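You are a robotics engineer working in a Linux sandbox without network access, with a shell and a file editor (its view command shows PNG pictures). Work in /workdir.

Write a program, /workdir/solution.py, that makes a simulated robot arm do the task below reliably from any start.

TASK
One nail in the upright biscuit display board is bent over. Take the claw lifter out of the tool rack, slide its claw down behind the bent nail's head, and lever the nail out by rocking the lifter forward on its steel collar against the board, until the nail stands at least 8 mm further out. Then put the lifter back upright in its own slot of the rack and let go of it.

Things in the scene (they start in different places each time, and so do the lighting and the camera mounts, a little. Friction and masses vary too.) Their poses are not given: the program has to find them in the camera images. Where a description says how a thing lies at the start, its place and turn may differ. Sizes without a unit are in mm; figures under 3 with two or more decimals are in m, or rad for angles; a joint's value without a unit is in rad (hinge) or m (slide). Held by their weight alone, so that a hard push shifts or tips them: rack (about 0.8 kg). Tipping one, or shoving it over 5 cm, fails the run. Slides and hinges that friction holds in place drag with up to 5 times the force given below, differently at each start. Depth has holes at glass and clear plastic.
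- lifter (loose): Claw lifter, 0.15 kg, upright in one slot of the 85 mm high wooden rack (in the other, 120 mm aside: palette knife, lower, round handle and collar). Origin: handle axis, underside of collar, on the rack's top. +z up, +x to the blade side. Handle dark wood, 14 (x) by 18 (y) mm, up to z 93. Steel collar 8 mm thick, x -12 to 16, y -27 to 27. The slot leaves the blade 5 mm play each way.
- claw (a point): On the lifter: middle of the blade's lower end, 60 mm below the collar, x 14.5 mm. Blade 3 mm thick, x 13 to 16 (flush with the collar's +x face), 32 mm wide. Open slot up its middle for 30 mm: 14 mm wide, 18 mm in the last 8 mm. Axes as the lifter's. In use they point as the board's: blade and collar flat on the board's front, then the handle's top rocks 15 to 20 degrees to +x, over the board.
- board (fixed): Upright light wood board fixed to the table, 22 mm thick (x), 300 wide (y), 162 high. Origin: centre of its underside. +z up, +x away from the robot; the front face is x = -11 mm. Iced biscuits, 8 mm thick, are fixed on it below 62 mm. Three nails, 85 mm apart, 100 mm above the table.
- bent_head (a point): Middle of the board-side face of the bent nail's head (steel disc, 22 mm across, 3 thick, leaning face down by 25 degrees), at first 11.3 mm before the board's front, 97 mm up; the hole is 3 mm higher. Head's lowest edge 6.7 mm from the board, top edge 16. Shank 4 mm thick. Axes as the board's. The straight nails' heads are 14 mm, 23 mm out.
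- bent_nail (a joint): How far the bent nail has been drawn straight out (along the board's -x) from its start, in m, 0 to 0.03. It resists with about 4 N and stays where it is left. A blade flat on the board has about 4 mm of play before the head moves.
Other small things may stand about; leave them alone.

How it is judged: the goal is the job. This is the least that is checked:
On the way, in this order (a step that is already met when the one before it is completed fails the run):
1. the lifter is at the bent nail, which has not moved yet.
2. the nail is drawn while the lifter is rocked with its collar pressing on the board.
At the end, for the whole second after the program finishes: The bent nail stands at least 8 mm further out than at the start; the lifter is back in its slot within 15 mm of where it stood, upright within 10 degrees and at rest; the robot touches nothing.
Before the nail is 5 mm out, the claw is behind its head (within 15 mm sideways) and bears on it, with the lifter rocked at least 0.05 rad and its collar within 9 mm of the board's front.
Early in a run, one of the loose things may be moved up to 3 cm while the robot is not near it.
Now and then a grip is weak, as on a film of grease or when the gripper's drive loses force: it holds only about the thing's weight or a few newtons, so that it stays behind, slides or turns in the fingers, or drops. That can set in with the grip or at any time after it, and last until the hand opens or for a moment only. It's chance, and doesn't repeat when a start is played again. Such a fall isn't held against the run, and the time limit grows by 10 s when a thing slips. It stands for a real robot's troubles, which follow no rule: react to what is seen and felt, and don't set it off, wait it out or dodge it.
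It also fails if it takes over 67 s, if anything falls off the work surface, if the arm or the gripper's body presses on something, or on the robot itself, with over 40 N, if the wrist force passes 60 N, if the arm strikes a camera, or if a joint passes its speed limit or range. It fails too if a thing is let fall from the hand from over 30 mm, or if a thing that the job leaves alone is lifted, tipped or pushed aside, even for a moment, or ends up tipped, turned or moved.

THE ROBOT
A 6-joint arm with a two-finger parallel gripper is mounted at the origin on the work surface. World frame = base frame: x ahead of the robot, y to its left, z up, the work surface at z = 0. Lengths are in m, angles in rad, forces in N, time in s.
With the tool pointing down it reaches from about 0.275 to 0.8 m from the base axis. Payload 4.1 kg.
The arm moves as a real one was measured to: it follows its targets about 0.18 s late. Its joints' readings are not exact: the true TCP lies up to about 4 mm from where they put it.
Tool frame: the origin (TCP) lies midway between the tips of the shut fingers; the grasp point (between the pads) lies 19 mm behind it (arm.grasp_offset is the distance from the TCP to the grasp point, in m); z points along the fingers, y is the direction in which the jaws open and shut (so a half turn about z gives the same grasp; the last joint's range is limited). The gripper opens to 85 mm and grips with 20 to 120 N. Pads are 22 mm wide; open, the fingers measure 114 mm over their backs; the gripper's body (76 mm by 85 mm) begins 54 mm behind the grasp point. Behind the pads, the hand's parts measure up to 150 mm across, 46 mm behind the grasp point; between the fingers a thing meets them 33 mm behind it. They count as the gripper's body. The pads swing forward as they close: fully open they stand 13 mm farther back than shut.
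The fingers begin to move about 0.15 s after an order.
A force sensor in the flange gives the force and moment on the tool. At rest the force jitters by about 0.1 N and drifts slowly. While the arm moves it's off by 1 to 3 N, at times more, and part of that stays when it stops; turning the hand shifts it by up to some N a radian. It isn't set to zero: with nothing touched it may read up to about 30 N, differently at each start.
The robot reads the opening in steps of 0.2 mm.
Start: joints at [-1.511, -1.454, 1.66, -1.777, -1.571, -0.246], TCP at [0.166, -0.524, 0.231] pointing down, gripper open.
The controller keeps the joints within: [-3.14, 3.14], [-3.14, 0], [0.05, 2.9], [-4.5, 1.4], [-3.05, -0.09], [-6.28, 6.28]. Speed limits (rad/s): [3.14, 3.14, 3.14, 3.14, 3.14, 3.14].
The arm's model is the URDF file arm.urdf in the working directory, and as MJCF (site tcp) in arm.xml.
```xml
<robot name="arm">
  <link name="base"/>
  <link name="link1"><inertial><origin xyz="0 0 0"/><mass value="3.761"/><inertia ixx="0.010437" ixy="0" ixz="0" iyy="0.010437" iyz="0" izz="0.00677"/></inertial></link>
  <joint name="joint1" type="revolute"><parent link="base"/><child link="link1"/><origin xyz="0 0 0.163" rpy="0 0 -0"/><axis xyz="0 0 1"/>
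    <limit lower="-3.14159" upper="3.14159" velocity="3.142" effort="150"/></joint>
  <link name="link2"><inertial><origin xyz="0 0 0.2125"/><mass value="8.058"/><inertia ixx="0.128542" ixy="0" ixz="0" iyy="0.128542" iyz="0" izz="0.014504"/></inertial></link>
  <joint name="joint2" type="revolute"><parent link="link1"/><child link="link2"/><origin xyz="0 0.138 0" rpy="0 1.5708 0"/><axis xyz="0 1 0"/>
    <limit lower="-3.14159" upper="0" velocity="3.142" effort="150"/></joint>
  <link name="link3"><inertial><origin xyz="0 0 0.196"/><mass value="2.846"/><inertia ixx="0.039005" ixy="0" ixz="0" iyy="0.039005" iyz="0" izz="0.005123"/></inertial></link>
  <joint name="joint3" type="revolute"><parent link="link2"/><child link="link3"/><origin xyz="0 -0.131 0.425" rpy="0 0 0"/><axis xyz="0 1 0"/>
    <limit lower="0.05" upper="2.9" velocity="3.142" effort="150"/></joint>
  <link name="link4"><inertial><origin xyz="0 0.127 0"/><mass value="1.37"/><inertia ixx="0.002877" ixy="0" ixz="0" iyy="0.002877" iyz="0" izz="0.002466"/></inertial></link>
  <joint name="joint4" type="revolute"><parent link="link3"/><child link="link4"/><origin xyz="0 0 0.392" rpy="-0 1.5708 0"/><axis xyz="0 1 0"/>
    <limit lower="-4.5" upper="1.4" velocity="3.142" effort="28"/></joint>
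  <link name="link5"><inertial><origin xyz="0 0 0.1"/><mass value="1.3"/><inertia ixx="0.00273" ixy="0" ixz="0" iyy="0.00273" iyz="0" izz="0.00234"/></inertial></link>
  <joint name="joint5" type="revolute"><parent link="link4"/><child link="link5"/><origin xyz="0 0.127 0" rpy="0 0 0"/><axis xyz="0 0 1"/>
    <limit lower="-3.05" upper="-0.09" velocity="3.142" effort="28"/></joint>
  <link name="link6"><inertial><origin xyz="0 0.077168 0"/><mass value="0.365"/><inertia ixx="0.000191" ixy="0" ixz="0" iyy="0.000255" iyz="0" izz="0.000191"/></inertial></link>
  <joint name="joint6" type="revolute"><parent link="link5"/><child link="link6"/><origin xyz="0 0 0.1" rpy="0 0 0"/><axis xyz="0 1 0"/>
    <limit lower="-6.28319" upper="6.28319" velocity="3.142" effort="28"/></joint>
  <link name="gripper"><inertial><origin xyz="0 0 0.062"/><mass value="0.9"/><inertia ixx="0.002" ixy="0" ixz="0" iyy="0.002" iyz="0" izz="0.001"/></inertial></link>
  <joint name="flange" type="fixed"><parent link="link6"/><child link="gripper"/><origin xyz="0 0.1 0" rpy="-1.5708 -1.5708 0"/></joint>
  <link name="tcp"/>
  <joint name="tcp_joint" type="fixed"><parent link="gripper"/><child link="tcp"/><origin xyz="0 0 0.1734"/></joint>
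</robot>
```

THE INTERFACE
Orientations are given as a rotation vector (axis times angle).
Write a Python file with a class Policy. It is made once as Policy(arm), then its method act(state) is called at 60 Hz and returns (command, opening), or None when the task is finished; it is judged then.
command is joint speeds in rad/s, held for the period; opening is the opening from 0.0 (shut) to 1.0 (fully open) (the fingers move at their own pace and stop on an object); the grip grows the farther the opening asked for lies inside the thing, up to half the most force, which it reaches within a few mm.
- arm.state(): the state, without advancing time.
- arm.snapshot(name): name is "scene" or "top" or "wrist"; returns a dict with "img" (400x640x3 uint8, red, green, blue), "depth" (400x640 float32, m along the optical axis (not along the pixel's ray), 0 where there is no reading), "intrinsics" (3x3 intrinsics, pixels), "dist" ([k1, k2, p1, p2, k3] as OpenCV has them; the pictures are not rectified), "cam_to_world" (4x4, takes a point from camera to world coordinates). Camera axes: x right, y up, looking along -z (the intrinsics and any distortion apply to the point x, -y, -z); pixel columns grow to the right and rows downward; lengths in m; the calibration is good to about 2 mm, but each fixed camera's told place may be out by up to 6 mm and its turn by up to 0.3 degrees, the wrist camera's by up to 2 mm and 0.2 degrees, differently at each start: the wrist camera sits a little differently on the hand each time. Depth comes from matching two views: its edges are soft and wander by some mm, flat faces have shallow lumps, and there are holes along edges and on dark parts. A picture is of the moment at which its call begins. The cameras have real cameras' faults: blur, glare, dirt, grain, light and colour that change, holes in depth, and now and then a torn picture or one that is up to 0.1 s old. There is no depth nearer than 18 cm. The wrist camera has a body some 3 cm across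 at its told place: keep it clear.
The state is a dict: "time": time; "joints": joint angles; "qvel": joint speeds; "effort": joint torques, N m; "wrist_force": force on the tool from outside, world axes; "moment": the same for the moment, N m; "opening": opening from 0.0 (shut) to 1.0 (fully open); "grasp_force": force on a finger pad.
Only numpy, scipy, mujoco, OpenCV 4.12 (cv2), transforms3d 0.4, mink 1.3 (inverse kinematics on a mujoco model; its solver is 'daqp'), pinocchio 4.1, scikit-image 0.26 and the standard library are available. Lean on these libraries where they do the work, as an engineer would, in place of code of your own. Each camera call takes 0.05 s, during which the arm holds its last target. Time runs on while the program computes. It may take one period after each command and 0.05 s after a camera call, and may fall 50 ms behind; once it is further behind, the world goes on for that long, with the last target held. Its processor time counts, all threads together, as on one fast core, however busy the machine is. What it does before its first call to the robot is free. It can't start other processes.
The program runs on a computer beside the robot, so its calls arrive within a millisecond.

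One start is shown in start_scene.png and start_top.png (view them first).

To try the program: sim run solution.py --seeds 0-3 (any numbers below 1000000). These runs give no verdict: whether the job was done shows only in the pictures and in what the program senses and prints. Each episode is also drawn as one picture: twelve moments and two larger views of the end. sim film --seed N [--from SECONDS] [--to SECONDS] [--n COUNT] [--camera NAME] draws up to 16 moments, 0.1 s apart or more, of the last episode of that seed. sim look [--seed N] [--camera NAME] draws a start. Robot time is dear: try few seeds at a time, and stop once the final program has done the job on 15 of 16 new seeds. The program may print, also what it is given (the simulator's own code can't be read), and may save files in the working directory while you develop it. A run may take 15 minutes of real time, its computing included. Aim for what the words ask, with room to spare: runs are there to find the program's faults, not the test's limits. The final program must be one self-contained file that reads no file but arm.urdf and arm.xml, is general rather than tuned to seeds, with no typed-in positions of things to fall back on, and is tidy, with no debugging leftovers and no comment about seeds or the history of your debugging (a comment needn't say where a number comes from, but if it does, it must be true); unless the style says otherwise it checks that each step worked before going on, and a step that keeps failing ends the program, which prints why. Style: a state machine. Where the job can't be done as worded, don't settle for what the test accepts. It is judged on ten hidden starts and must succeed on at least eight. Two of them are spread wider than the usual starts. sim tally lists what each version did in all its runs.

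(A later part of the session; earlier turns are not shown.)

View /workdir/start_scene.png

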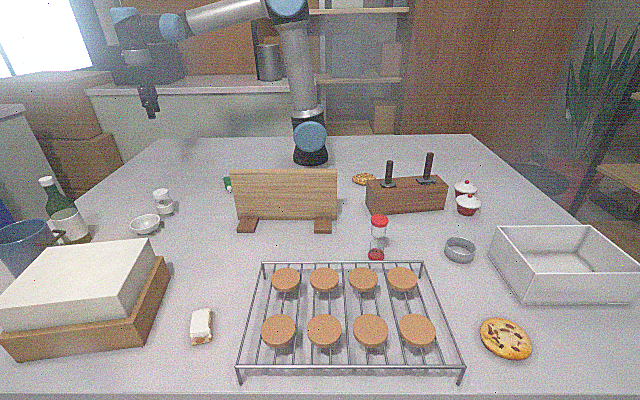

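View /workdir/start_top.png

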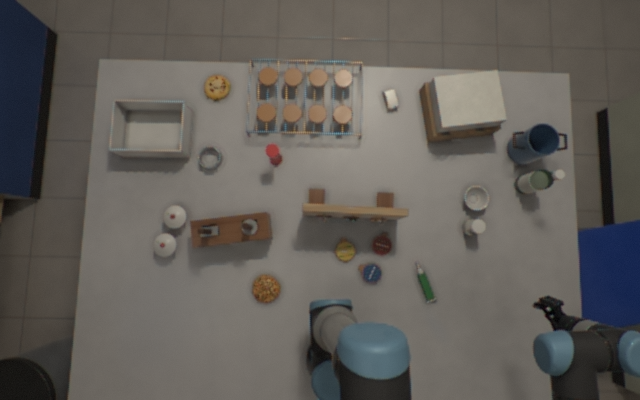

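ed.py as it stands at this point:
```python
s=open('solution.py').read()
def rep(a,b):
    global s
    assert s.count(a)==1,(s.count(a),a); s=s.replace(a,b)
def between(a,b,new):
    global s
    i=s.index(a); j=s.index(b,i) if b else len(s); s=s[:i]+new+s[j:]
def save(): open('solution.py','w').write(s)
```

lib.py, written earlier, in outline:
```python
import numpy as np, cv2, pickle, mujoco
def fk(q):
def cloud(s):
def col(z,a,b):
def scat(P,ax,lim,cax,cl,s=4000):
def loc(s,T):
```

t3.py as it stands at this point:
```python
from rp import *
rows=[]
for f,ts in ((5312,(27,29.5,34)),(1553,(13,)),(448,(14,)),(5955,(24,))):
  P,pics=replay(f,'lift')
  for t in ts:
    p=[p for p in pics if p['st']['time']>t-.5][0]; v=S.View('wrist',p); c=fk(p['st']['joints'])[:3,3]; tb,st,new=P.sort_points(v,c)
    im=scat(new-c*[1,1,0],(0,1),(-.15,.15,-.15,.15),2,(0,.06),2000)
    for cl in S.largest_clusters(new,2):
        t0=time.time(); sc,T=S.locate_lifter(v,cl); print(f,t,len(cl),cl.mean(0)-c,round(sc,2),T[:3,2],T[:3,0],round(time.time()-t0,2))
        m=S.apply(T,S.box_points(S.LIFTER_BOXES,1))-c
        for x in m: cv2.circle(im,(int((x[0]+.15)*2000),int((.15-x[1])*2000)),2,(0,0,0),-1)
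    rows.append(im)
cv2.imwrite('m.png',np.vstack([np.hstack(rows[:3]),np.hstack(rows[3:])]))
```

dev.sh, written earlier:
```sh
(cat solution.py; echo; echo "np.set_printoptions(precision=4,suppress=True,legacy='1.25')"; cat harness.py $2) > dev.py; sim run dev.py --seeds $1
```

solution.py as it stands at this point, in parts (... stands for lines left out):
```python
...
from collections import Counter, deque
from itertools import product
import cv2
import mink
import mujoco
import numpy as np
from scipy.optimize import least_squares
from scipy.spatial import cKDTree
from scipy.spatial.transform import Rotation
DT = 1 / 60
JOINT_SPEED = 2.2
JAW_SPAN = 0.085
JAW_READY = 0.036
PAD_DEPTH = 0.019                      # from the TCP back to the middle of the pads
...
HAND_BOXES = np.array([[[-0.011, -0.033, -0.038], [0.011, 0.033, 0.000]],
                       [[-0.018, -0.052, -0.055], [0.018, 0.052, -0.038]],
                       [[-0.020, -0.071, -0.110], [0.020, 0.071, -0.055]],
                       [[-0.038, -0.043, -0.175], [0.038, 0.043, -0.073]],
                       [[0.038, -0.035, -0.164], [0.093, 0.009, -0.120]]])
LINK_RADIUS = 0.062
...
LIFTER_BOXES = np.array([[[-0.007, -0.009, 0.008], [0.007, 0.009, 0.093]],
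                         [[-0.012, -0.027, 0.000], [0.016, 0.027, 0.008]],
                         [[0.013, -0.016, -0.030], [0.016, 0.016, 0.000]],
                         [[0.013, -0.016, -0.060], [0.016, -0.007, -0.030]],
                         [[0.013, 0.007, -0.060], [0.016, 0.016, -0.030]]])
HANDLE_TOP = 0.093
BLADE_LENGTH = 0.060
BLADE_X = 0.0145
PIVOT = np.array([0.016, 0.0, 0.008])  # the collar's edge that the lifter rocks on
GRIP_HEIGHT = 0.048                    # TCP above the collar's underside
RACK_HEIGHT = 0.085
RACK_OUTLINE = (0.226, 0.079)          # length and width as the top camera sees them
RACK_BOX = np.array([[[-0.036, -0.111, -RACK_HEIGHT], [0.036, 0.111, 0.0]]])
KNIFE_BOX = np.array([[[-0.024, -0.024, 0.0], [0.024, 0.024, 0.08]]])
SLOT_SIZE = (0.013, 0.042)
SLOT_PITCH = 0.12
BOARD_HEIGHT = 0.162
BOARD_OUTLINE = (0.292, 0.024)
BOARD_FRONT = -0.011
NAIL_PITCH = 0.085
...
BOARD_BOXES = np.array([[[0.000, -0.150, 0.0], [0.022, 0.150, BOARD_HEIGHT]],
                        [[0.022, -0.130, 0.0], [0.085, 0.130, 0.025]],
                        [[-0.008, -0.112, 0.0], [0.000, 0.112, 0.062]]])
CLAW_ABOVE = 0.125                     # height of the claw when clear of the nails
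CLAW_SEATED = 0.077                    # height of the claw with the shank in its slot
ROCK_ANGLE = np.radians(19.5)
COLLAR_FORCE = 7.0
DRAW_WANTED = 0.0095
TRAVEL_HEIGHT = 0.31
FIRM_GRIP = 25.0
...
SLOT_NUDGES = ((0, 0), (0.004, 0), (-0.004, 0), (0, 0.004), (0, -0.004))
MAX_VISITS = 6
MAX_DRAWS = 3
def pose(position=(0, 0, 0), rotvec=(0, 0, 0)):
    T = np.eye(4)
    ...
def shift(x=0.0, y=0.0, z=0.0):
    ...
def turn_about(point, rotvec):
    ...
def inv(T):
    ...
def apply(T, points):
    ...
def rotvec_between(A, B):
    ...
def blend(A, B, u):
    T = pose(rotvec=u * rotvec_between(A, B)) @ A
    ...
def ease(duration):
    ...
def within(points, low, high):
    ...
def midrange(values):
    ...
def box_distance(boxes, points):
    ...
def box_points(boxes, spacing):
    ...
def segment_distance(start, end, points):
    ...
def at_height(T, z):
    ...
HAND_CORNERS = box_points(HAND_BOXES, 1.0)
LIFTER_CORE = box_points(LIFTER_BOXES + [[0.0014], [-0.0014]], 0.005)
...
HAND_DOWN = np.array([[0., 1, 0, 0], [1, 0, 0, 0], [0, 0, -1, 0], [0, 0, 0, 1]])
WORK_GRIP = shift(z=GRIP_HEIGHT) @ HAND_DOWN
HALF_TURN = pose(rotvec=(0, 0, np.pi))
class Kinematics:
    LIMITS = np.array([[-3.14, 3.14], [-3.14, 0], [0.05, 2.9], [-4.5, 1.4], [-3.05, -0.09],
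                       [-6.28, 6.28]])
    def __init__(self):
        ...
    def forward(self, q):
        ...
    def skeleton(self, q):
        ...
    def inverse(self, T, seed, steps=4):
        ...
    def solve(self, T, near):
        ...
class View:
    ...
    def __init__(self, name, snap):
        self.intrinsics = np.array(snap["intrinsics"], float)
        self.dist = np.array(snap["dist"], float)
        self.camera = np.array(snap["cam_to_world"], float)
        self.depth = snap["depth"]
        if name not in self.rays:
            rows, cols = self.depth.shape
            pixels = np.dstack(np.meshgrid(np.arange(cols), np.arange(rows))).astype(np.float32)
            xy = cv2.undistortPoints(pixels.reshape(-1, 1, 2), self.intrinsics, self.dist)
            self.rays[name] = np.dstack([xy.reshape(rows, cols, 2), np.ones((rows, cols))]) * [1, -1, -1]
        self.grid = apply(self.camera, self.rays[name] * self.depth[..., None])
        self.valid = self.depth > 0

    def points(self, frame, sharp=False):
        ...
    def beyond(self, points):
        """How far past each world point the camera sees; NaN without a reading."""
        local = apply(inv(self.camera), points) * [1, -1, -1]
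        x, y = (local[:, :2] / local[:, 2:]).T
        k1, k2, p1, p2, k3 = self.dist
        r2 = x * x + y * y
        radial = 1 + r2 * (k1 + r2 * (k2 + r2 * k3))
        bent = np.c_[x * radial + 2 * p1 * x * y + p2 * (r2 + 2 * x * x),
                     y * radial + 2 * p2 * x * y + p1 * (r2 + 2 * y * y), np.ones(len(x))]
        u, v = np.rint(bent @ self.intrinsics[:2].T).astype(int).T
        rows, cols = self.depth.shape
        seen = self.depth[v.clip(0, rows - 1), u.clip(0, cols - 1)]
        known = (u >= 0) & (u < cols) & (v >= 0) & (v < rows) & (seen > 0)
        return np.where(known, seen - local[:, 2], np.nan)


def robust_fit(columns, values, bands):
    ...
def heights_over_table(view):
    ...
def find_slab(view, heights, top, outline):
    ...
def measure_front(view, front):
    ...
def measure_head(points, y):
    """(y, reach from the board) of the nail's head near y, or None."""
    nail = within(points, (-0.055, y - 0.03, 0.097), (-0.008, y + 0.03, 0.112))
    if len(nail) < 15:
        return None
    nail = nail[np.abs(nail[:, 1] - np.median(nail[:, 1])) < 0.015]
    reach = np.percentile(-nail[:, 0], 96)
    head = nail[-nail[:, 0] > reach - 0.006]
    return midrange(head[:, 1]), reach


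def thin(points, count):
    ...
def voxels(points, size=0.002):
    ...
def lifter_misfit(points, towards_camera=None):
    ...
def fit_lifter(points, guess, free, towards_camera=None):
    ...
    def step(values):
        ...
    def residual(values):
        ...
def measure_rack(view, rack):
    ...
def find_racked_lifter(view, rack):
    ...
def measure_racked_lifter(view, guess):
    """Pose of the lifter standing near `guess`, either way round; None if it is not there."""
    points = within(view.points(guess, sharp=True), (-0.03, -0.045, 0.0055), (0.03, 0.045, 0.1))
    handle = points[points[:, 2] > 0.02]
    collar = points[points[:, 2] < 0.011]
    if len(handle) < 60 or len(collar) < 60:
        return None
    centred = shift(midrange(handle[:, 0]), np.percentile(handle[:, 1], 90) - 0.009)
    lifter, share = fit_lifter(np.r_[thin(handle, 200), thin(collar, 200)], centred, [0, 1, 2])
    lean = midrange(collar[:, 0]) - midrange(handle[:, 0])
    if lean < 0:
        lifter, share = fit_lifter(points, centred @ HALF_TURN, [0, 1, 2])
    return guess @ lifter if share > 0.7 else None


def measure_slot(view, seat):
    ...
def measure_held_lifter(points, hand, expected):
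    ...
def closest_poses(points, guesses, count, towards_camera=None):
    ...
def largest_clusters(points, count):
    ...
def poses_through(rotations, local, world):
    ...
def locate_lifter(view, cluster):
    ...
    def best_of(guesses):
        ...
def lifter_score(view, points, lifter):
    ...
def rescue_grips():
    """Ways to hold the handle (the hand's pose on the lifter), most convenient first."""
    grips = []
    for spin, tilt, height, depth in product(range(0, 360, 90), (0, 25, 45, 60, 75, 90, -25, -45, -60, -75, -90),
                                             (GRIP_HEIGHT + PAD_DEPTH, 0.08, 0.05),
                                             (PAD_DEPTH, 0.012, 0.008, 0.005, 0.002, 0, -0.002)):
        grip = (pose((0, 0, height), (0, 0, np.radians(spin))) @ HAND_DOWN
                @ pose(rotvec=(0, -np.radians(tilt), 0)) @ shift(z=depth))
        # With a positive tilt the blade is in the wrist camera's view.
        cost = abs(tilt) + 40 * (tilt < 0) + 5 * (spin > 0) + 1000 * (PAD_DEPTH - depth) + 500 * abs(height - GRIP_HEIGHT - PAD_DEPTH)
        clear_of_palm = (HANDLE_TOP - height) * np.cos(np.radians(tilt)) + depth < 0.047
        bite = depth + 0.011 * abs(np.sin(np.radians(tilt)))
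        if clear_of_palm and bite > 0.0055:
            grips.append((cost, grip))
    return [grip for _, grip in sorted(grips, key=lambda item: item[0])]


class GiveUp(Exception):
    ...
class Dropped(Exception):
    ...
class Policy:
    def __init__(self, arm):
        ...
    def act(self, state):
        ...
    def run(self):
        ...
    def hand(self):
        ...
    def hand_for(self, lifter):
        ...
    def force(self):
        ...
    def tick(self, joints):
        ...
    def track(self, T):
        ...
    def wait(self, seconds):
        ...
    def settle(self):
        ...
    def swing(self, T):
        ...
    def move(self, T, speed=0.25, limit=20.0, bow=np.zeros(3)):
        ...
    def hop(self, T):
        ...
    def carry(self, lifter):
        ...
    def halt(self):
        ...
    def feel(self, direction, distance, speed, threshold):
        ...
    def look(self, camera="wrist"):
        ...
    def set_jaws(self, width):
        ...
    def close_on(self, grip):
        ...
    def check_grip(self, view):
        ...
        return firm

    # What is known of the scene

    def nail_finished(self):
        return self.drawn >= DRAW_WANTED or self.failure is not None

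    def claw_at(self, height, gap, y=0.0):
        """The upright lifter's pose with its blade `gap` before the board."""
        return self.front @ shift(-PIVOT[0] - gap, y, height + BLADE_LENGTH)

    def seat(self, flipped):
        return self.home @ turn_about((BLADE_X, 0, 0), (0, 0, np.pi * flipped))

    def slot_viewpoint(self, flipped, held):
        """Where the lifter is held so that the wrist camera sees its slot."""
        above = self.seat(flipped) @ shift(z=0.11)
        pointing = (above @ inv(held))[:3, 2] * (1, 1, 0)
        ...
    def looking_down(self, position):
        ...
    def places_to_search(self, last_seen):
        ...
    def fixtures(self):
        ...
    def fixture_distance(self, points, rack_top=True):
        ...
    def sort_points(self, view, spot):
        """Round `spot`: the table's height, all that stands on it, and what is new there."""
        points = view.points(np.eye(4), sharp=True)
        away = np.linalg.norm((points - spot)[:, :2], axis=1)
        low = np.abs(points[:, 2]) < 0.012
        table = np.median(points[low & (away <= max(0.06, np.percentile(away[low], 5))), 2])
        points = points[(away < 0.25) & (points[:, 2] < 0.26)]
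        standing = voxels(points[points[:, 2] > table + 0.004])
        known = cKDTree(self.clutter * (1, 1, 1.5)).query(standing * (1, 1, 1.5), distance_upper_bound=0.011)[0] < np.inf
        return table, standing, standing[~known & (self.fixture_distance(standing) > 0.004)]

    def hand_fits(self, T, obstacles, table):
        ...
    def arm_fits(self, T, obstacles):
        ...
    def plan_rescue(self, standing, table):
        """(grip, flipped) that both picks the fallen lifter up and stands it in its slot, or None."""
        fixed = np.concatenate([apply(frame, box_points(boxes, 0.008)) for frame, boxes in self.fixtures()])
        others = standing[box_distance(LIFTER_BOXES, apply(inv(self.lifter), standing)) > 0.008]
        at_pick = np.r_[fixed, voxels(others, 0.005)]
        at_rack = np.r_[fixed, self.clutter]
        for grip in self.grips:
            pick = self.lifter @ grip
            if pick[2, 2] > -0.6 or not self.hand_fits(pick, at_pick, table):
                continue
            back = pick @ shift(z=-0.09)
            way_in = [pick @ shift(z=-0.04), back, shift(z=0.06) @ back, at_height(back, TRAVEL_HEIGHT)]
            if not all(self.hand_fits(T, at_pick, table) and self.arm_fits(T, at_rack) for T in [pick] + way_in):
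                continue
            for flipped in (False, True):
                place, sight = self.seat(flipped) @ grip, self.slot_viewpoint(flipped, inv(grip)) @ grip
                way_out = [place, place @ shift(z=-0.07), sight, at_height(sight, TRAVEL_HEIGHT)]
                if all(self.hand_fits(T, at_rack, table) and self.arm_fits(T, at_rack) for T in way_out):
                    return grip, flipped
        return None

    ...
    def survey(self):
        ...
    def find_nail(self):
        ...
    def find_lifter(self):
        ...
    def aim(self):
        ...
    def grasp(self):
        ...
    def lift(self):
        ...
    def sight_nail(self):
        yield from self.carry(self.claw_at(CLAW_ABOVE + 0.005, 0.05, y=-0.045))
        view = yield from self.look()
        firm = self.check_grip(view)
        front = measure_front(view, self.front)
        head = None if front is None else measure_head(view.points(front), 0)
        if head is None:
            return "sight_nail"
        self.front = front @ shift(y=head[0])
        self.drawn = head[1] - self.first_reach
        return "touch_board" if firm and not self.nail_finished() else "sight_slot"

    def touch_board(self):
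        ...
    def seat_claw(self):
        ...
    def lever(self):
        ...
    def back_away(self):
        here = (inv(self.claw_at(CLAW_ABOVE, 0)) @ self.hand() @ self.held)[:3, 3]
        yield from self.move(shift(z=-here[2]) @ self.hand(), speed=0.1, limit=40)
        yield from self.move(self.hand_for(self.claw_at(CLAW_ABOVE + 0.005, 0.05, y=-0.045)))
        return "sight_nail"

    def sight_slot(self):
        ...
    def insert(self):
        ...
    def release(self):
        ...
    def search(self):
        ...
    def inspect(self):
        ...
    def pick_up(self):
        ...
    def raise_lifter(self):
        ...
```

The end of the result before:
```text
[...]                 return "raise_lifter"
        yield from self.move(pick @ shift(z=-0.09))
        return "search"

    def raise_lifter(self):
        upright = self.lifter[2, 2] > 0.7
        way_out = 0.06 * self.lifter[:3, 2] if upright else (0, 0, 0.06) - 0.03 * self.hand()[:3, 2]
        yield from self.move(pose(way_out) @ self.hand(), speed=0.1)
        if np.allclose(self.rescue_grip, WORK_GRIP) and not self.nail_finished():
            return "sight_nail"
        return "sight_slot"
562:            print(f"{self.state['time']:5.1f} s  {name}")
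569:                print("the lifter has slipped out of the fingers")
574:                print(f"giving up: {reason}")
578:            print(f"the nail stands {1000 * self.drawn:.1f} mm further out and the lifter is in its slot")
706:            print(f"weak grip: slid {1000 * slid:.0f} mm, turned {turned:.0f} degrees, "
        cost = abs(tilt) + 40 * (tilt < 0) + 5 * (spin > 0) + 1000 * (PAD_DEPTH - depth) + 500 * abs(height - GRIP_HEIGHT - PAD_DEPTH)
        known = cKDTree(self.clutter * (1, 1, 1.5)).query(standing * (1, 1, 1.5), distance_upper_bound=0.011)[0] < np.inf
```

```bash
cd /workdir; python3 - <<'E'
from ed import *
between("        x, y = (local[:, :2] / local[:, 2:]).T","        rows, cols = self.depth.shape\n        seen",'''        pixels = cv2.projectPoints(local, np.zeros(3), np.zeros(3), self.intrinsics, self.dist)[0]
        u, v = np.rint(pixels.reshape(-1, 2).clip(-1, 1e4)).astype(int).T
''')
rep("nail[:, 1] - np.median(nail[:, 1])","nail[:, 1] - np.percentile(nail[:, 1], 50, method=\"nearest\")")
rep("        cost = abs(tilt) + 40 * (tilt < 0) + 5 * (spin > 0) + 1000 * (PAD_DEPTH - depth) + 500 * abs(height - GRIP_HEIGHT - PAD_DEPTH)","        cost = (abs(tilt) + 40 * (tilt < 0) + 5 * (spin > 0) + 1000 * (PAD_DEPTH - depth)\n                + 500 * abs(height - GRIP_HEIGHT - PAD_DEPTH))")
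rep("        known = cKDTree(self.clutter * (1, 1, 1.5)).query(standing * (1, 1, 1.5), distance_upper_bound=0.011)[0] < np.inf","        stretch = (1, 1, 1.5)   # the clutter's heights are known better than its places\n        known = cKDTree(self.clutter * stretch).query(standing * stretch, distance_upper_bound=0.011)[0] < np.inf")
rep("    lean = midrange(collar[:, 0]) - midrange(handle[:, 0])\n    if lean < 0:","    # The collar juts out further on the blade's side of the handle.\n    collar_end = collar[collar[:, 1] >= np.percentile(collar[:, 1], 60)]\n    if midrange(collar_end[:, 0]) < midrange(handle[:, 0]):")
rep("CLAW_ABOVE + 0.005, 0.05, y=-0.045)))\n        return \"sight_nail\"","@@)))\n        return \"sight_nail\"")
rep("self.claw_at(@@)","self.nail_viewpoint()")
rep("self.claw_at(CLAW_ABOVE + 0.005, 0.05, y=-0.045)","self.nail_viewpoint()")
rep("    def seat(self, flipped):\n",'''    def nail_viewpoint(self):
        """Where the lifter is held so that the wrist camera sees the bent nail."""
        return self.claw_at(CLAW_ABOVE + 0.005, 0.05) @ shift(y=-0.045)

    def seat(self, flipped):
''')
rep("def claw_at(self, height, gap, y=0.0)","def claw_at(self, height, gap)")
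rep("- gap, y, height","- gap, 0, height")
save()
E
sed -n 355,470p solution.py; python3 - <<'E'
from lib import *
import solution as S, glob
for f in glob.glob('d/run_*'):
    log,pics=pickle.load(open(f,'rb')); S.View.rays.clear()
    for p in pics:
        L=p['vars']['lifter']
        if L is not None and p['vars']['held'] is None and np.abs(fk(p['vars']['target'])-L@S.shift(z=.125)@S.HAND_DOWN).max()<.002:
            P=S.within(S.View('w',p).points(L,True),(-.03,-.045,.0055),(.03,.045,.1)); h=P[P[:,2]>.02]; c=P[P[:,2]<.011]; e=c[c[:,1]>=np.percentile(c[:,1],60)]
            print(f,len(h),len(c),round(1000*(S.midrange(e[:,0])-S.midrange(h[:,0])),1),round(1000*(S.midrange(e[:,0])-S.midrange(h[h[:,2]>.088][:,0])),1))
E
```

```text


def find_racked_lifter(view, rack):
    """Rough pose of the tool whose handle is as tall as the lifter's, or None."""
    tops = within(view.points(rack, sharp=True), (-0.04, -0.1, HANDLE_TOP - 0.007),
                  (0.04, 0.1, HANDLE_TOP + 0.007))
    if len(tops) < 20:
        return None
    return rack @ shift(*np.median(tops[:, :2], axis=0))


def measure_racked_lifter(view, guess):
    """Pose of the lifter standing near `guess`, either way round; None if it is not there."""
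    points = within(view.points(guess, sharp=True), (-0.03, -0.045, 0.0055), (0.03, 0.045, 0.1))
    handle = points[points[:, 2] > 0.02]
    collar = points[points[:, 2] < 0.011]
    if len(handle) < 60 or len(collar) < 60:
        return None
    centred = shift(midrange(handle[:, 0]), np.percentile(handle[:, 1], 90) - 0.009)
    lifter, share = fit_lifter(np.r_[thin(handle, 200), thin(collar, 200)], centred, [0, 1, 2])
    # The collar juts out further on the blade's side of the handle.
    collar_end = collar[collar[:, 1] >= np.percentile(collar[:, 1], 60)]
    if midrange(collar_end[:, 0]) < midrange(handle[:, 0]):
        lifter, share = fit_lifter(points, centred @ HALF_TURN, [0, 1, 2])
    return guess @ lifter if share > 0.7 else None


def measure_slot(view, seat):
    """The lifter's pose with its blade in the middle of the slot near `seat`, or None."""
    near = within(view.points(seat, sharp=True), (-0.03, -0.05, -0.008), (0.04, 0.05, 0.008))
    if len(near) < 500:
        return None
    seat = seat @ shift(z=np.median(near[:, 2]))
    x, y = np.meshgrid(np.arange(-50, 51) * 0.001, np.arange(-65, 66) * 0.001, indexing="ij")
    beyond = view.beyond(apply(seat, np.c_[x.ravel() + BLADE_X, y.ravel(), np.zeros(x.size)]))
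    wood = (np.abs(beyond) < 0.003).reshape(x.shape).astype(np.float32)
    hole = np.zeros((round(SLOT_SIZE[0] * 1000), round(SLOT_SIZE[1] * 1000) + 1), np.float32)
    template = np.pad(hole, 5, constant_values=1)
    match = cv2.matchTemplate(wood, template, cv2.TM_CCOEFF_NORMED)
    if match.max() < 0.6:
        return None
    offset = np.argwhere(match > match.max() - 0.03).mean(axis=0) - (np.array(match.shape) - 1) / 2
    return seat @ shift(*(offset * 0.001))


def measure_held_lifter(points, hand, expected):
    """The lifter's pose in the hand, which it may have slid or turned in; None if not seen."""
    tool = inv(expected)
    jaws = int(abs(tool[1, 1]) > 0.7)   # the lifter's axis along which the jaws shut
    low, high = np.array([-0.08, -0.08, -0.065]), np.array([0.08, 0.08, 0.09])
    low[jaws], high[jaws] = LIFTER_BOXES[1, 0, jaws] - 0.006, LIFTER_BOXES[1, 1, jaws] + 0.006
    points = within(apply(inv(hand @ expected), points), low, high)
    if len(points) < 100:
        return None
    points, free = voxels(points), [0, 1, 2, 3 + jaws]
    fitted, share = fit_lifter(points, np.eye(4), free)
    if share < 0.93:
        about, across = np.eye(3)[jaws], np.eye(3)[1 - jaws]
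        guesses = [turn_about(tool[:3, 3], turn * about) @ pose(side * across + (0, 0, slide))
                   for turn, side, slide in product(np.arange(-0.6, 0.61, 0.1), (-0.006, 0, 0.006),
                                                    np.arange(-0.055, 0.021, 0.005))]
        fits = [fit_lifter(points, T, free) for T in closest_poses(points, guesses, 4)]
        fitted, share = max([(fitted, share + 0.03)] + fits, key=lambda fit: fit[1])
    if share < 0.7:
        return None
    if np.linalg.norm(rotvec_between(np.eye(4), fitted)) < np.radians(2.5):
        # A smaller turn than this cannot be told from the lumps in the depth picture.
        fitted = fit_lifter(points, pose(fitted[:3, 3]), [0, 1, 2])[0]
    return expected @ fitted


def closest_poses(points, guesses, count, towards_camera=None):
    few, guesses = thin(points, 40), np.array(guesses)
    local = ((few - guesses[:, None, :3, 3]) @ guesses[:, :3, :3]).reshape(-1, 3)
    direction = None if towards_camera is None else np.repeat(towards_camera @ guesses[:, :3, :3], len(few), axis=0)
    misfit = np.abs(lifter_misfit(local, direction)).reshape(len(guesses), -1)
    return guesses[np.argsort(misfit.clip(0, 0.006).sum(axis=1))[:count]]


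def largest_clusters(points, count):
    if len(points) == 0:
        return []
    cells = ((points[:, :2] - points[:, :2].min(axis=0)) / 0.004).astype(int)
    image = np.zeros(cells.max(axis=0) + 1, np.uint8)
    image[tuple(cells.T)] = 1
    labels = cv2.connectedComponents(cv2.dilate(image, np.ones((3, 3), np.uint8)))[1][tuple(cells.T)]
    return [points[labels == label] for label, size in Counter(labels).most_common(count) if size > 150]


def poses_through(rotations, local, world):
    """Poses with the given rotations that each take a local point to a point in the world."""
    poses = np.tile(np.eye(4), (len(rotations), 1, 1))
    poses[:, :3, :3] = rotations.as_matrix()
    poses[:, :3, 3] = world - rotations.apply(local)
    return poses


def locate_lifter(view, cluster):
    """(score, pose) of the lifter lying or hanging any way round in a cluster of points."""
    middle = cluster.mean(axis=0)
    towards = (view.camera[:3, 3] - middle) / np.linalg.norm(view.camera[:3, 3] - middle)
    long_axis = np.linalg.svd(cluster - middle, full_matrices=False)[2][0]
    spins = np.radians(np.arange(0, 360, 22.5))
    families = []
    for axis, face in product((long_axis, -long_axis), spins[::4]):
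        # Lying along the cluster, roughly with one of its four sides up.
        lying = Rotation.align_vectors([axis, (0, 0, 1)], [(0, 0, 1), (1, 0, 0)], weights=(np.inf, 1))[0]
        grid = np.array(list(product((-0.2, -0.1, 0, 0.1, 0.2), face + np.array([-0.4, 0, 0.4]), (0, 0.007),
                                     np.arange(0.01, 0.06, 0.006), (0.002, 0.007))))
        families.append(poses_through(lying * Rotation.from_euler("YZ", grid[:, :2]),
                                      np.c_[grid[:, 2], np.zeros(len(grid)), grid[:, 3]],
                                      middle - np.outer(grid[:, 4], towards)))
    peak = np.median(cluster[cluster[:, 2] > cluster[:, 2].max() - 0.006], axis=0)
    leans = np.arange(-0.6, 0.61, 0.15)
    families.append(poses_through(Rotation.from_euler("XYZ", list(product(leans, leans, spins))),
                                  (0, 0, HANDLE_TOP), peak))
d/run_2390.pkl 1265 1156 3.3 3.2
d/run_2390.pkl 1279 1127 3.1 2.9
d/run_5643.pkl 1311 1108 2.5 2.4
d/run_5643.pkl 1301 1090 2.8 2.6
d/run_3147.pkl 1247 1101 3.1 3.0
d/run_3147.pkl 1180 1145 3.1 3.0
d/run_5312.pkl 1338 1125 3.0 2.7
d/run_5312.pkl 1272 1147 3.0 2.8
d/run_3899.pkl 1203 1163 3.3 3.0
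d/run_3899.pkl 1275 1137 3.4 3.3
d/run_448.pkl 1267 1109 3.5 3.4
d/run_448.pkl 1260 1127 3.4 3.1
d/run_448.pkl 1288 1147 3.5 3.3
d/run_5955.pkl 1272 1124 2.9 2.6
d/run_5955.pkl 1310 1138 2.7 2.3
d/run_5955.pkl 1243 1141 2.8 2.5
d/run_5747.pkl 1323 1111 2.9 2.8
d/run_5747.pkl 1356 1106 2.7 2.6
d/run_13422.pkl 1252 1180 3.1 2.9
d/run_13422.pkl 1285 1130 3.1 3.0
d/run_13422.pkl 1275 1136 3.1 3.0
d/run_313.pkl 1036 1144 3.1 3.0
d/run_1553.pkl 1205 1098 3.2 2.9
d/run_1553.pkl 1242 1156 2.5 2.5
d/run_1553.pkl 1230 1117 3.2 2.9
```

```bash
cd /workdir; python3 - <<'E'
from ed import *
between("    lifter, share = fit_lifter(np.r_[thin(handle","    return guess @ lifter if share",'''    # The collar's middle lies 2 mm to the blade's side of the handle; soft edges add about 1 mm in +x.
    collar_end = collar[collar[:, 1] >= np.percentile(collar[:, 1], 60)]
    if midrange(collar_end[:, 0]) - midrange(handle[:, 0]) < 0.0007:
        centred = centred @ HALF_TURN
    points = np.r_[thin(handle, 150), thin(collar, 150)]
    lifter, share = fit_lifter(points, centred, [0, 1, 2])
    if share < 0.85:
        lifter, share = fit_lifter(points, lifter, [0, 1, 2, 5])
''')
save()
E
python3 t3.py | cut -c1-80; sim run solution.py --seeds 100-107 > b1.txt; cat > sm.py <<'E'
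import sys,re
o=''
for l in open(sys.argv[1]):
    l=l.rstrip(); m=re.match(r'\s+([\d.]+) s  (\w+)$',l)
    if m: o+=' '+m[2]
    elif 'drawn, pic' in l or 'printed:' in l: pass
    elif 'peaks' in l: o+=' '+l[l.index('{'):]+'\n   '
    else: o+='\n'+l
print(o.replace('survey find_nail find_lifter aim grasp lift sight_nail touch_board seat_claw lever back_away sight_nail sight_slot insert release aim','[nominal]'))
E
python3 sm.py b1.txt
```

```text
5312 27 438 [-0.0496 -0.0099 -0.2806] 0.73 [-0.3053  0.9291 -0.2088] [ 0.9513  0
5312 29.5 459 [ 0.0193 -0.0659 -0.0503] 0.91 [-0.359   0.9073 -0.219 ] [-0.9047 
5312 34 459 [ 0.0193 -0.0659 -0.0503] 0.91 [-0.359   0.9073 -0.219 ] [-0.9047 -0
1553 13 650 [-0.052  -0.0438 -0.298 ] 0.84 [-0.8112 -0.5847 -0.0121] [ 0.0095  0
448 14 970 [-0.0583  0.0187 -0.2982] 0.75 [-0.9965  0.0442 -0.0711] [-0.072  -0.
5955 24 1091 [ 0.0672  0.1284 -0.2993] 0.81 [-0.8456  0.5226 -0.1085] [ 0.0932 -

seed 100: ran (31.7 s, 0.05 s of it while the program computed) {'wrist_N': 10.08, 'joint_speed': 0.55}
    [nominal]
    the nail stands 12.0 mm further out and the lifter is in its slot
seed 101: ran (32.45 s) {'wrist_N': 10.42, 'joint_speed': 0.54}
    [nominal]
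    the nail stands 11.5 mm further out and the lifter is in its slot
seed 102: ran (34.55 s) {'wrist_N': 11.88, 'joint_speed': 0.59}
    [nominal]
    the nail stands 11.9 mm further out and the lifter is in its slot
seed 103: ran (30.9 s) {'wrist_N': 10.11, 'joint_speed': 0.58}
    [nominal]
    the nail stands 13.0 mm further out and the lifter is in its slot
seed 104: ran (33.52 s) {'wrist_N': 10.1, 'joint_speed': 0.56}
    [nominal]
    the nail stands 11.9 mm further out and the lifter is in its slot
seed 105: ran (30.63 s) {'wrist_N': 11.66, 'joint_speed': 0.56}
    [nominal]
    the nail stands 12.9 mm further out and the lifter is in its slot
seed 106: ran (31.53 s) {'wrist_N': 12.42, 'joint_speed': 0.56}
    [nominal]
    the nail stands 12.0 mm further out and the lifter is in its slot
seed 107: ran (32.37 s) {'wrist_N': 9.82, 'joint_speed': 0.55}
    [nominal]
    the nail stands 12.8 mm further out and the lifter is in its slot
8 run
```

```bash
cd /workdir; sed -i "s/^_CASES=.*/_CASES={2390:('sight_slot',1,1.2,.5)}/" sab1.py; (sed 's/for flipped in (False, True)/for flipped in (True, False)/' solution.py; cat harness.py sab1.py) > dev.py; sim run dev.py --seeds 5 | tee b.txt | cut -c1-130
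```

```bash
cd /workdir; python3 -c "
import cv2,numpy as np,glob
f=sorted(glob.glob('pics/film_*_10[0-7].png')); print(f)
im=[cv2.resize(cv2.imread(x)[675:],None,fx=.7,fy=.7) for x in f]
cv2.imwrite('m.png',np.vstack([np.hstack(im[i:i+2]) for i in range(0,8,2)]))"
```

View /workdir/m.png

```text
seed 5: ran (64.94 s, 1.71 s of it while the program computed)
  peaks (forces smoothed over 0.04 s; joint_speed as a share of its limit): {'wrist_N': 9.9, 'joint_speed': 0.66}
  printed:
      0.0 s  survey
      0.7 s  find_nail
      3.0 s  find_lifter
      4.8 s  aim
      6.0 s  grasp
      7.6 s  lift
      9.4 s  sight_nail
     11.8 s  touch_board
     14.2 s  seat_claw
     16.1 s  lever
     20.9 s  back_away
     22.3 s  sight_nail
     22.6 s  sight_slot
    the lifter has slipped out of the fingers
     24.6 s  search
     26.6 s  inspect
     28.8 s  pick_up
     36.9 s  raise_lifter
     38.1 s  sight_slot
     41.8 s  insert
     45.5 s  release
     49.7 s  aim
     50.1 s  grasp
     51.7 s  lift
     53.6 s  sight_slot
     57.9 s  insert
     61.6 s  release
     62.9 s  aim
    the nail stands 12.9 mm further out and the lifter is in its slot
    d/run_2390.pkl
seed 5 drawn, picture: /workdir/pics/film_42_5.png
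1 run
```

```text
['pics/film_41_100.png', 'pics/film_41_101.png', 'pics/film_41_102.png', 'pics/film_41_103.png', 'pics/film_41_104.png', 'pics/film_41_105.png', 'pics/film_41_106.png', 'pics/film_41_107.png']
```

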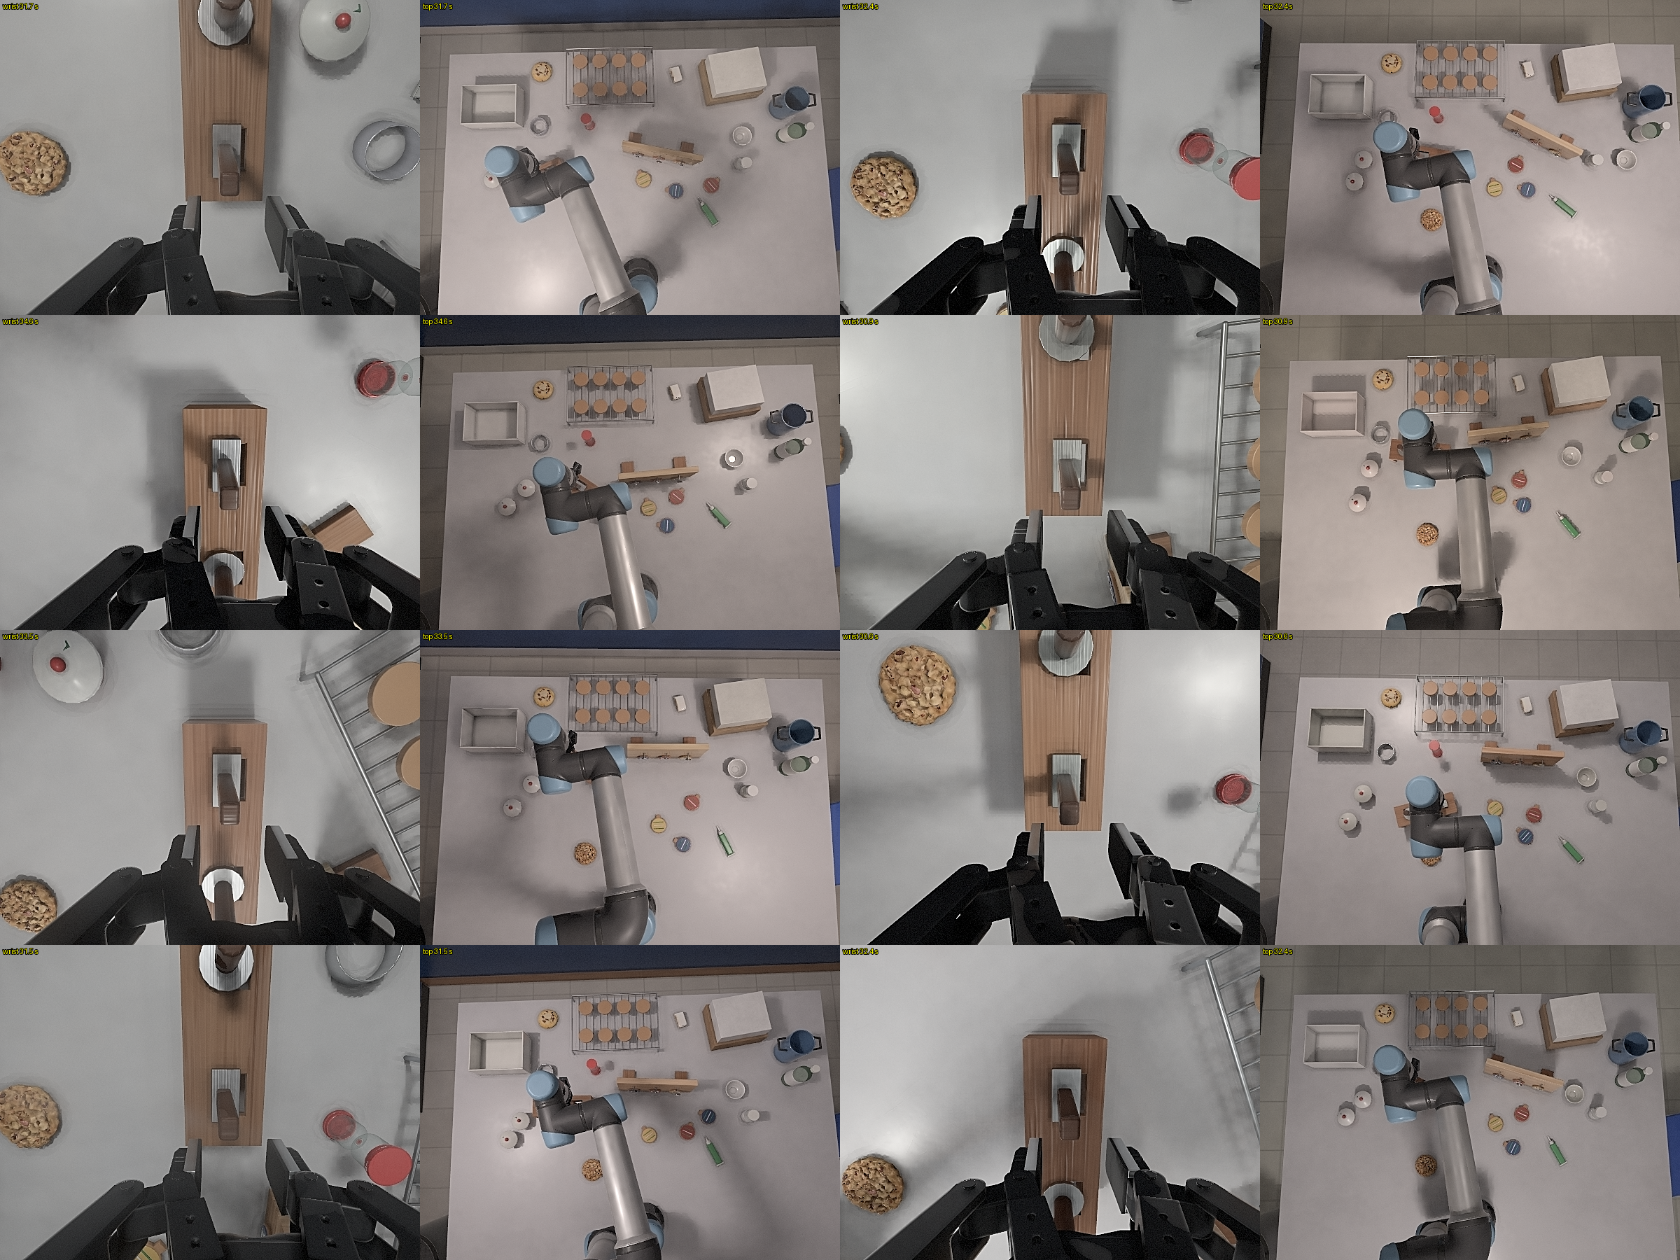

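```bash
cd /workdir; sim run solution.py --seeds 108-115 > b2.txt; python3 sm.py b2.txt; python3 -c "
import cv2,numpy as np,glob
f=[glob.glob(f'pics/film_*_{i}.png')[0] for i in range(108,116)]
im=[cv2.resize(cv2.imread(x)[675:],None,fx=.7,fy=.7) for x in f]
cv2.imwrite('m.png',np.vstack([np.hstack(im[i:i+2]) for i in range(0,8,2)]))"; sim film --seed 115 --from 11 --to 24 --n 8 --camera wrist
```

View /workdir/m.png

```text

seed 108: ran (31.55 s) {'wrist_N': 11.29, 'joint_speed': 0.56}
    [nominal]
    the nail stands 13.0 mm further out and the lifter is in its slot
seed 109: ran (30.68 s) {'wrist_N': 10.29, 'joint_speed': 0.55}
    [nominal]
    the nail stands 14.4 mm further out and the lifter is in its slot
seed 110: ran (33.27 s) {'wrist_N': 9.48, 'joint_speed': 0.61}
    [nominal]
    the nail stands 12.9 mm further out and the lifter is in its slot
seed 111: ran (32.28 s) {'wrist_N': 9.45, 'joint_speed': 0.58}
    [nominal]
    the nail stands 12.6 mm further out and the lifter is in its slot
seed 112: ran (31.43 s) {'wrist_N': 10.35, 'joint_speed': 0.55}
    [nominal]
    the nail stands 13.3 mm further out and the lifter is in its slot
seed 113: ran (31.77 s) {'wrist_N': 10.48, 'joint_speed': 0.59}
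    [nominal]
    the nail stands 12.2 mm further out and the lifter is in its slot
seed 114: ran (31.92 s) {'wrist_N': 9.99, 'joint_speed': 0.59}
    [nominal]
    the nail stands 12.0 mm further out and the lifter is in its slot
seed 115: ran (34.83 s) {'wrist_N': 10.47, 'joint_speed': 0.6}
    [nominal]
    the nail stands 11.6 mm further out and the lifter is in its slot
8 run
picture: /workdir/pics/part_4_115.png
```

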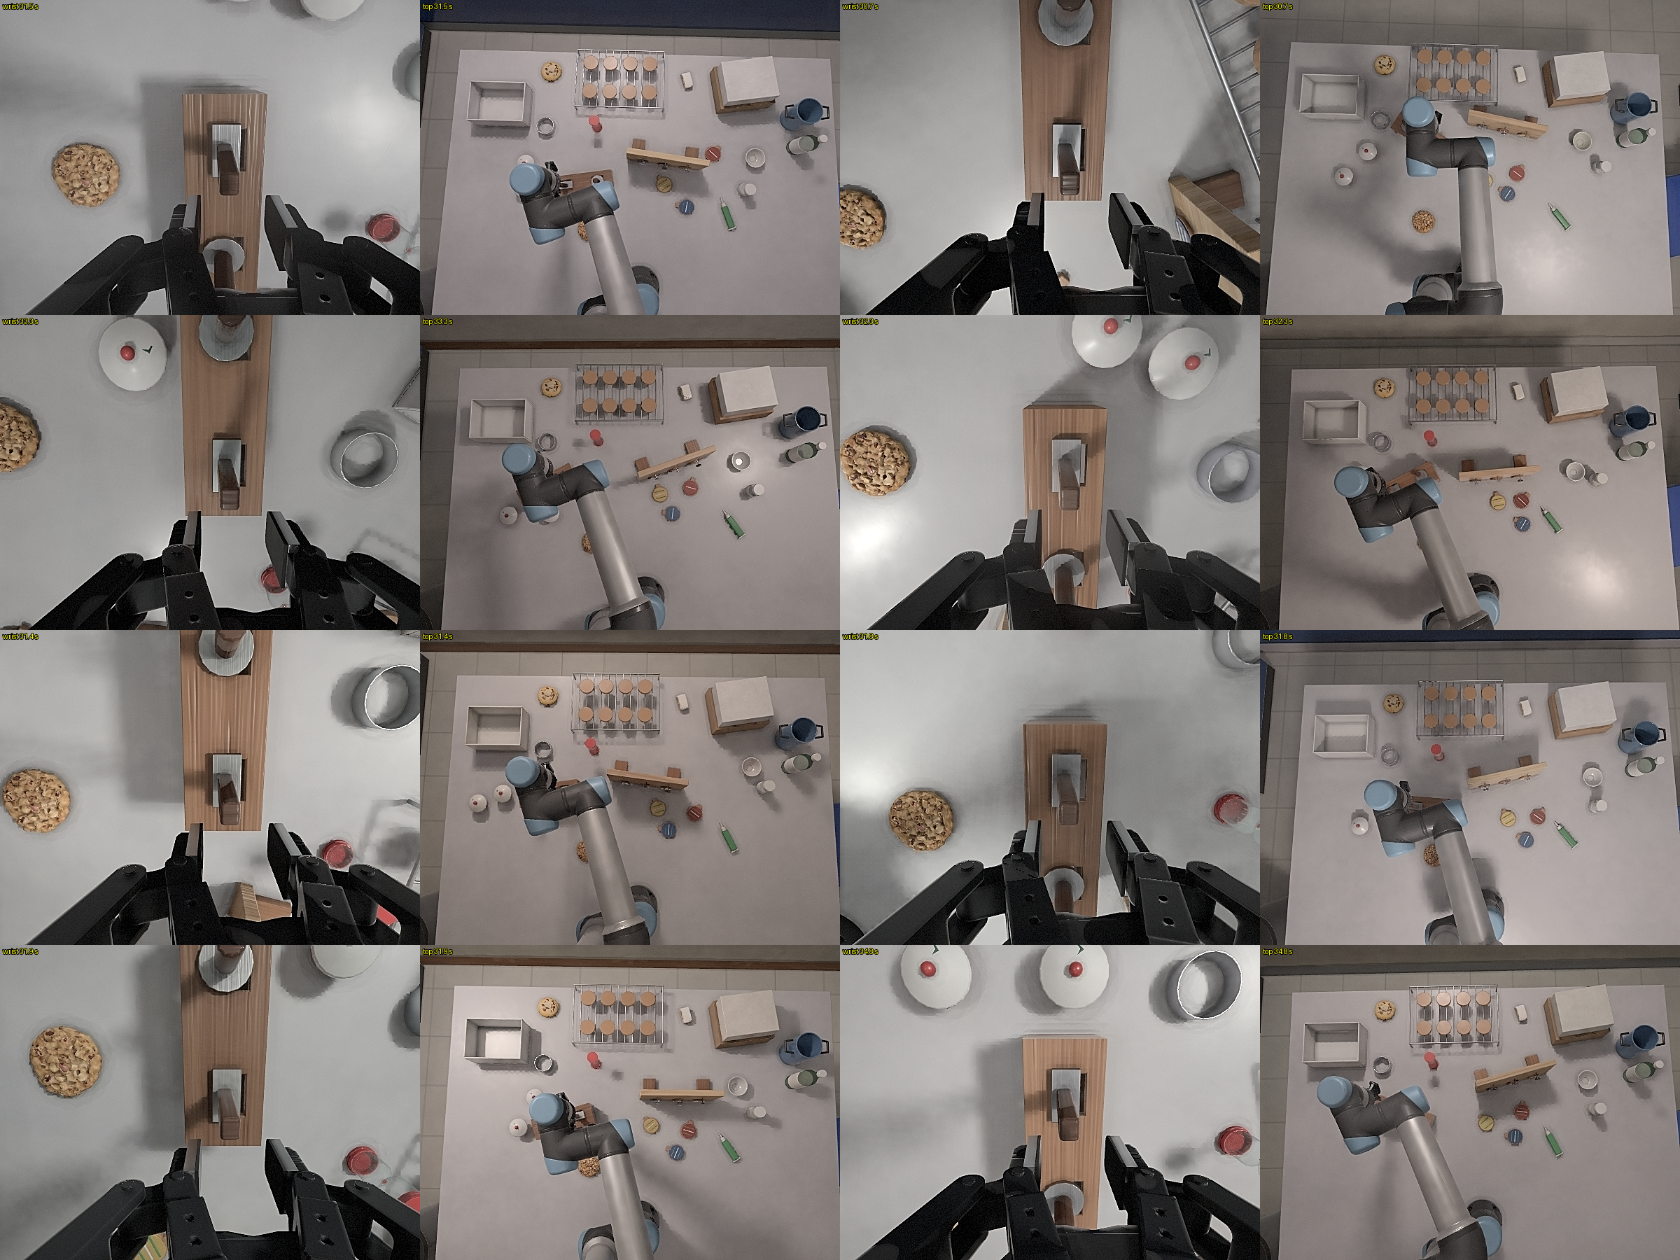

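View /workdir/pics/part_4_115.png

```bash
cd /workdir; sim tally | cut -c1-200; mkdir -p scratch; mv cap.py ex.py lib.py t?.py v1.py v2_debug.py ed.py rp.py pl.py sm.py sab?.py harness.py dev.py dev.sh *.txt m*.png d scratch/; rm -rf __pycache__; ls; grep -n -i -E 'seed|open\(|pickle' solution.py; wc -l solution.py
```

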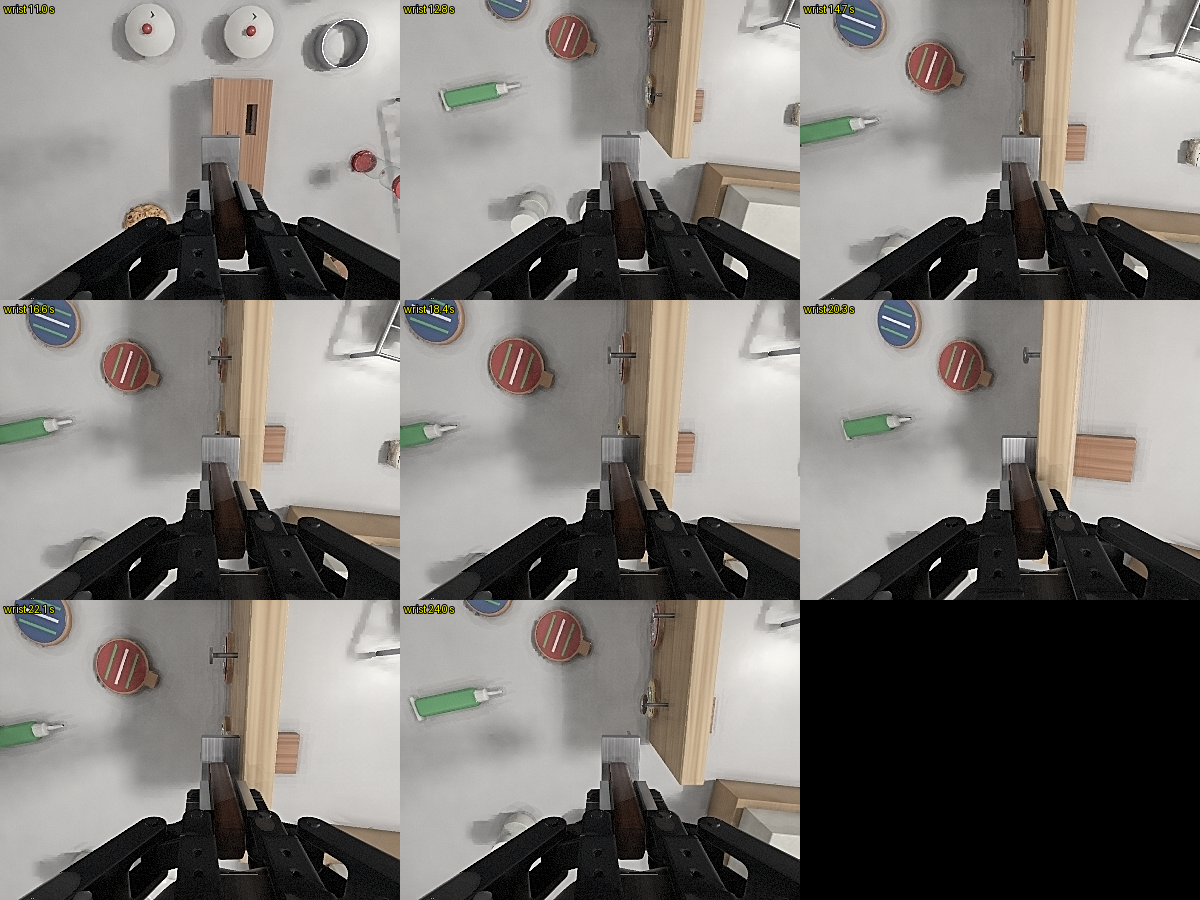

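```text
version 1, cap.py: 6 runs, on seeds 0-5; peak wrist force 0 N, highest fall 0 mm, largest shift of a thing to be left alone 0 mm
version 2, ex.py: 2 runs, on seeds 0-1; peak wrist force 2 N, highest fall 0 mm, largest shift of a thing to be left alone 514 mm
version 3, dev.py: 3 runs, on seeds 0-2; peak wrist force 11 N, highest fall 0 mm, largest shift of a thing to be left alone 3 mm
version 4, dev.py: 8 runs, on seeds 3-10; peak wrist force 63 N, highest fall 1 mm, largest shift of a thing to be left alone 547 mm
version 5, dev.py: 4 runs, on seeds 0-3; peak wrist force 10 N, highest fall 92 mm, largest shift of a thing to be left alone 419 mm
version 6, dev.py: 4 runs, on seeds 0-3; peak wrist force 13 N, highest fall 105 mm, largest shift of a thing to be left alone 239 mm
version 7, dev.py: 4 runs, on seeds 3-6; peak wrist force 16 N, highest fall 88 mm, largest shift of a thing to be left alone 2 mm
version 8, dev.py: 2 runs, on seeds 9-10; peak wrist force 29 N, highest fall 0 mm, largest shift of a thing to be left alone 3 mm
version 9, solution.py as it stands: 16 runs, on seeds 100-115; peak wrist force 12 N, highest fall 0 mm, largest shift of a thing to be left alone 1 mm
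version 10, dev.py: 1 runs, on seeds 5; peak wrist force 10 N, highest fall 100 mm, largest shift of a thing to be left alone 0 mm
arm.urdf
arm.xml
pics
scratch
solution.py
start_scene.png
start_top.png
175:    def inverse(self, T, seed, steps=4):
176:        self.config.update(seed)
1046 solution.py
```

```bash
cd /workdir; grep -oE '^ *def \w+' solution.py | sort | uniq -d; cp arm.xml scratch/; cd scratch; python3 -c "
from lib import *
for f in (598,554):
  log,p,B,R=pickle.load(open(f'd/ex_{f}.pkl','rb')); print('ex.py: lifter carried by',np.linalg.norm(fk(p['H3']['st']['joints'])[:3,3]-fk(p['G']['st']['joints'])[:3,3]))
log,pics=pickle.load(open('d/run_5312.pkl','rb')); print('seed 3 home',[p['vars']['home'] for p in pics if p['vars']['home'] is not None][0][:3,3],'fell near (0.33,0.15,0.03)')"; rm -rf __pycache__
```

```text
    def __init__
ex.py: lifter carried by 0.5105010668828447
ex.py: lifter carried by 0.34036298156169126
seed 3 home [0.4627 0.282  0.0865] fell near (0.33,0.15,0.03)
```

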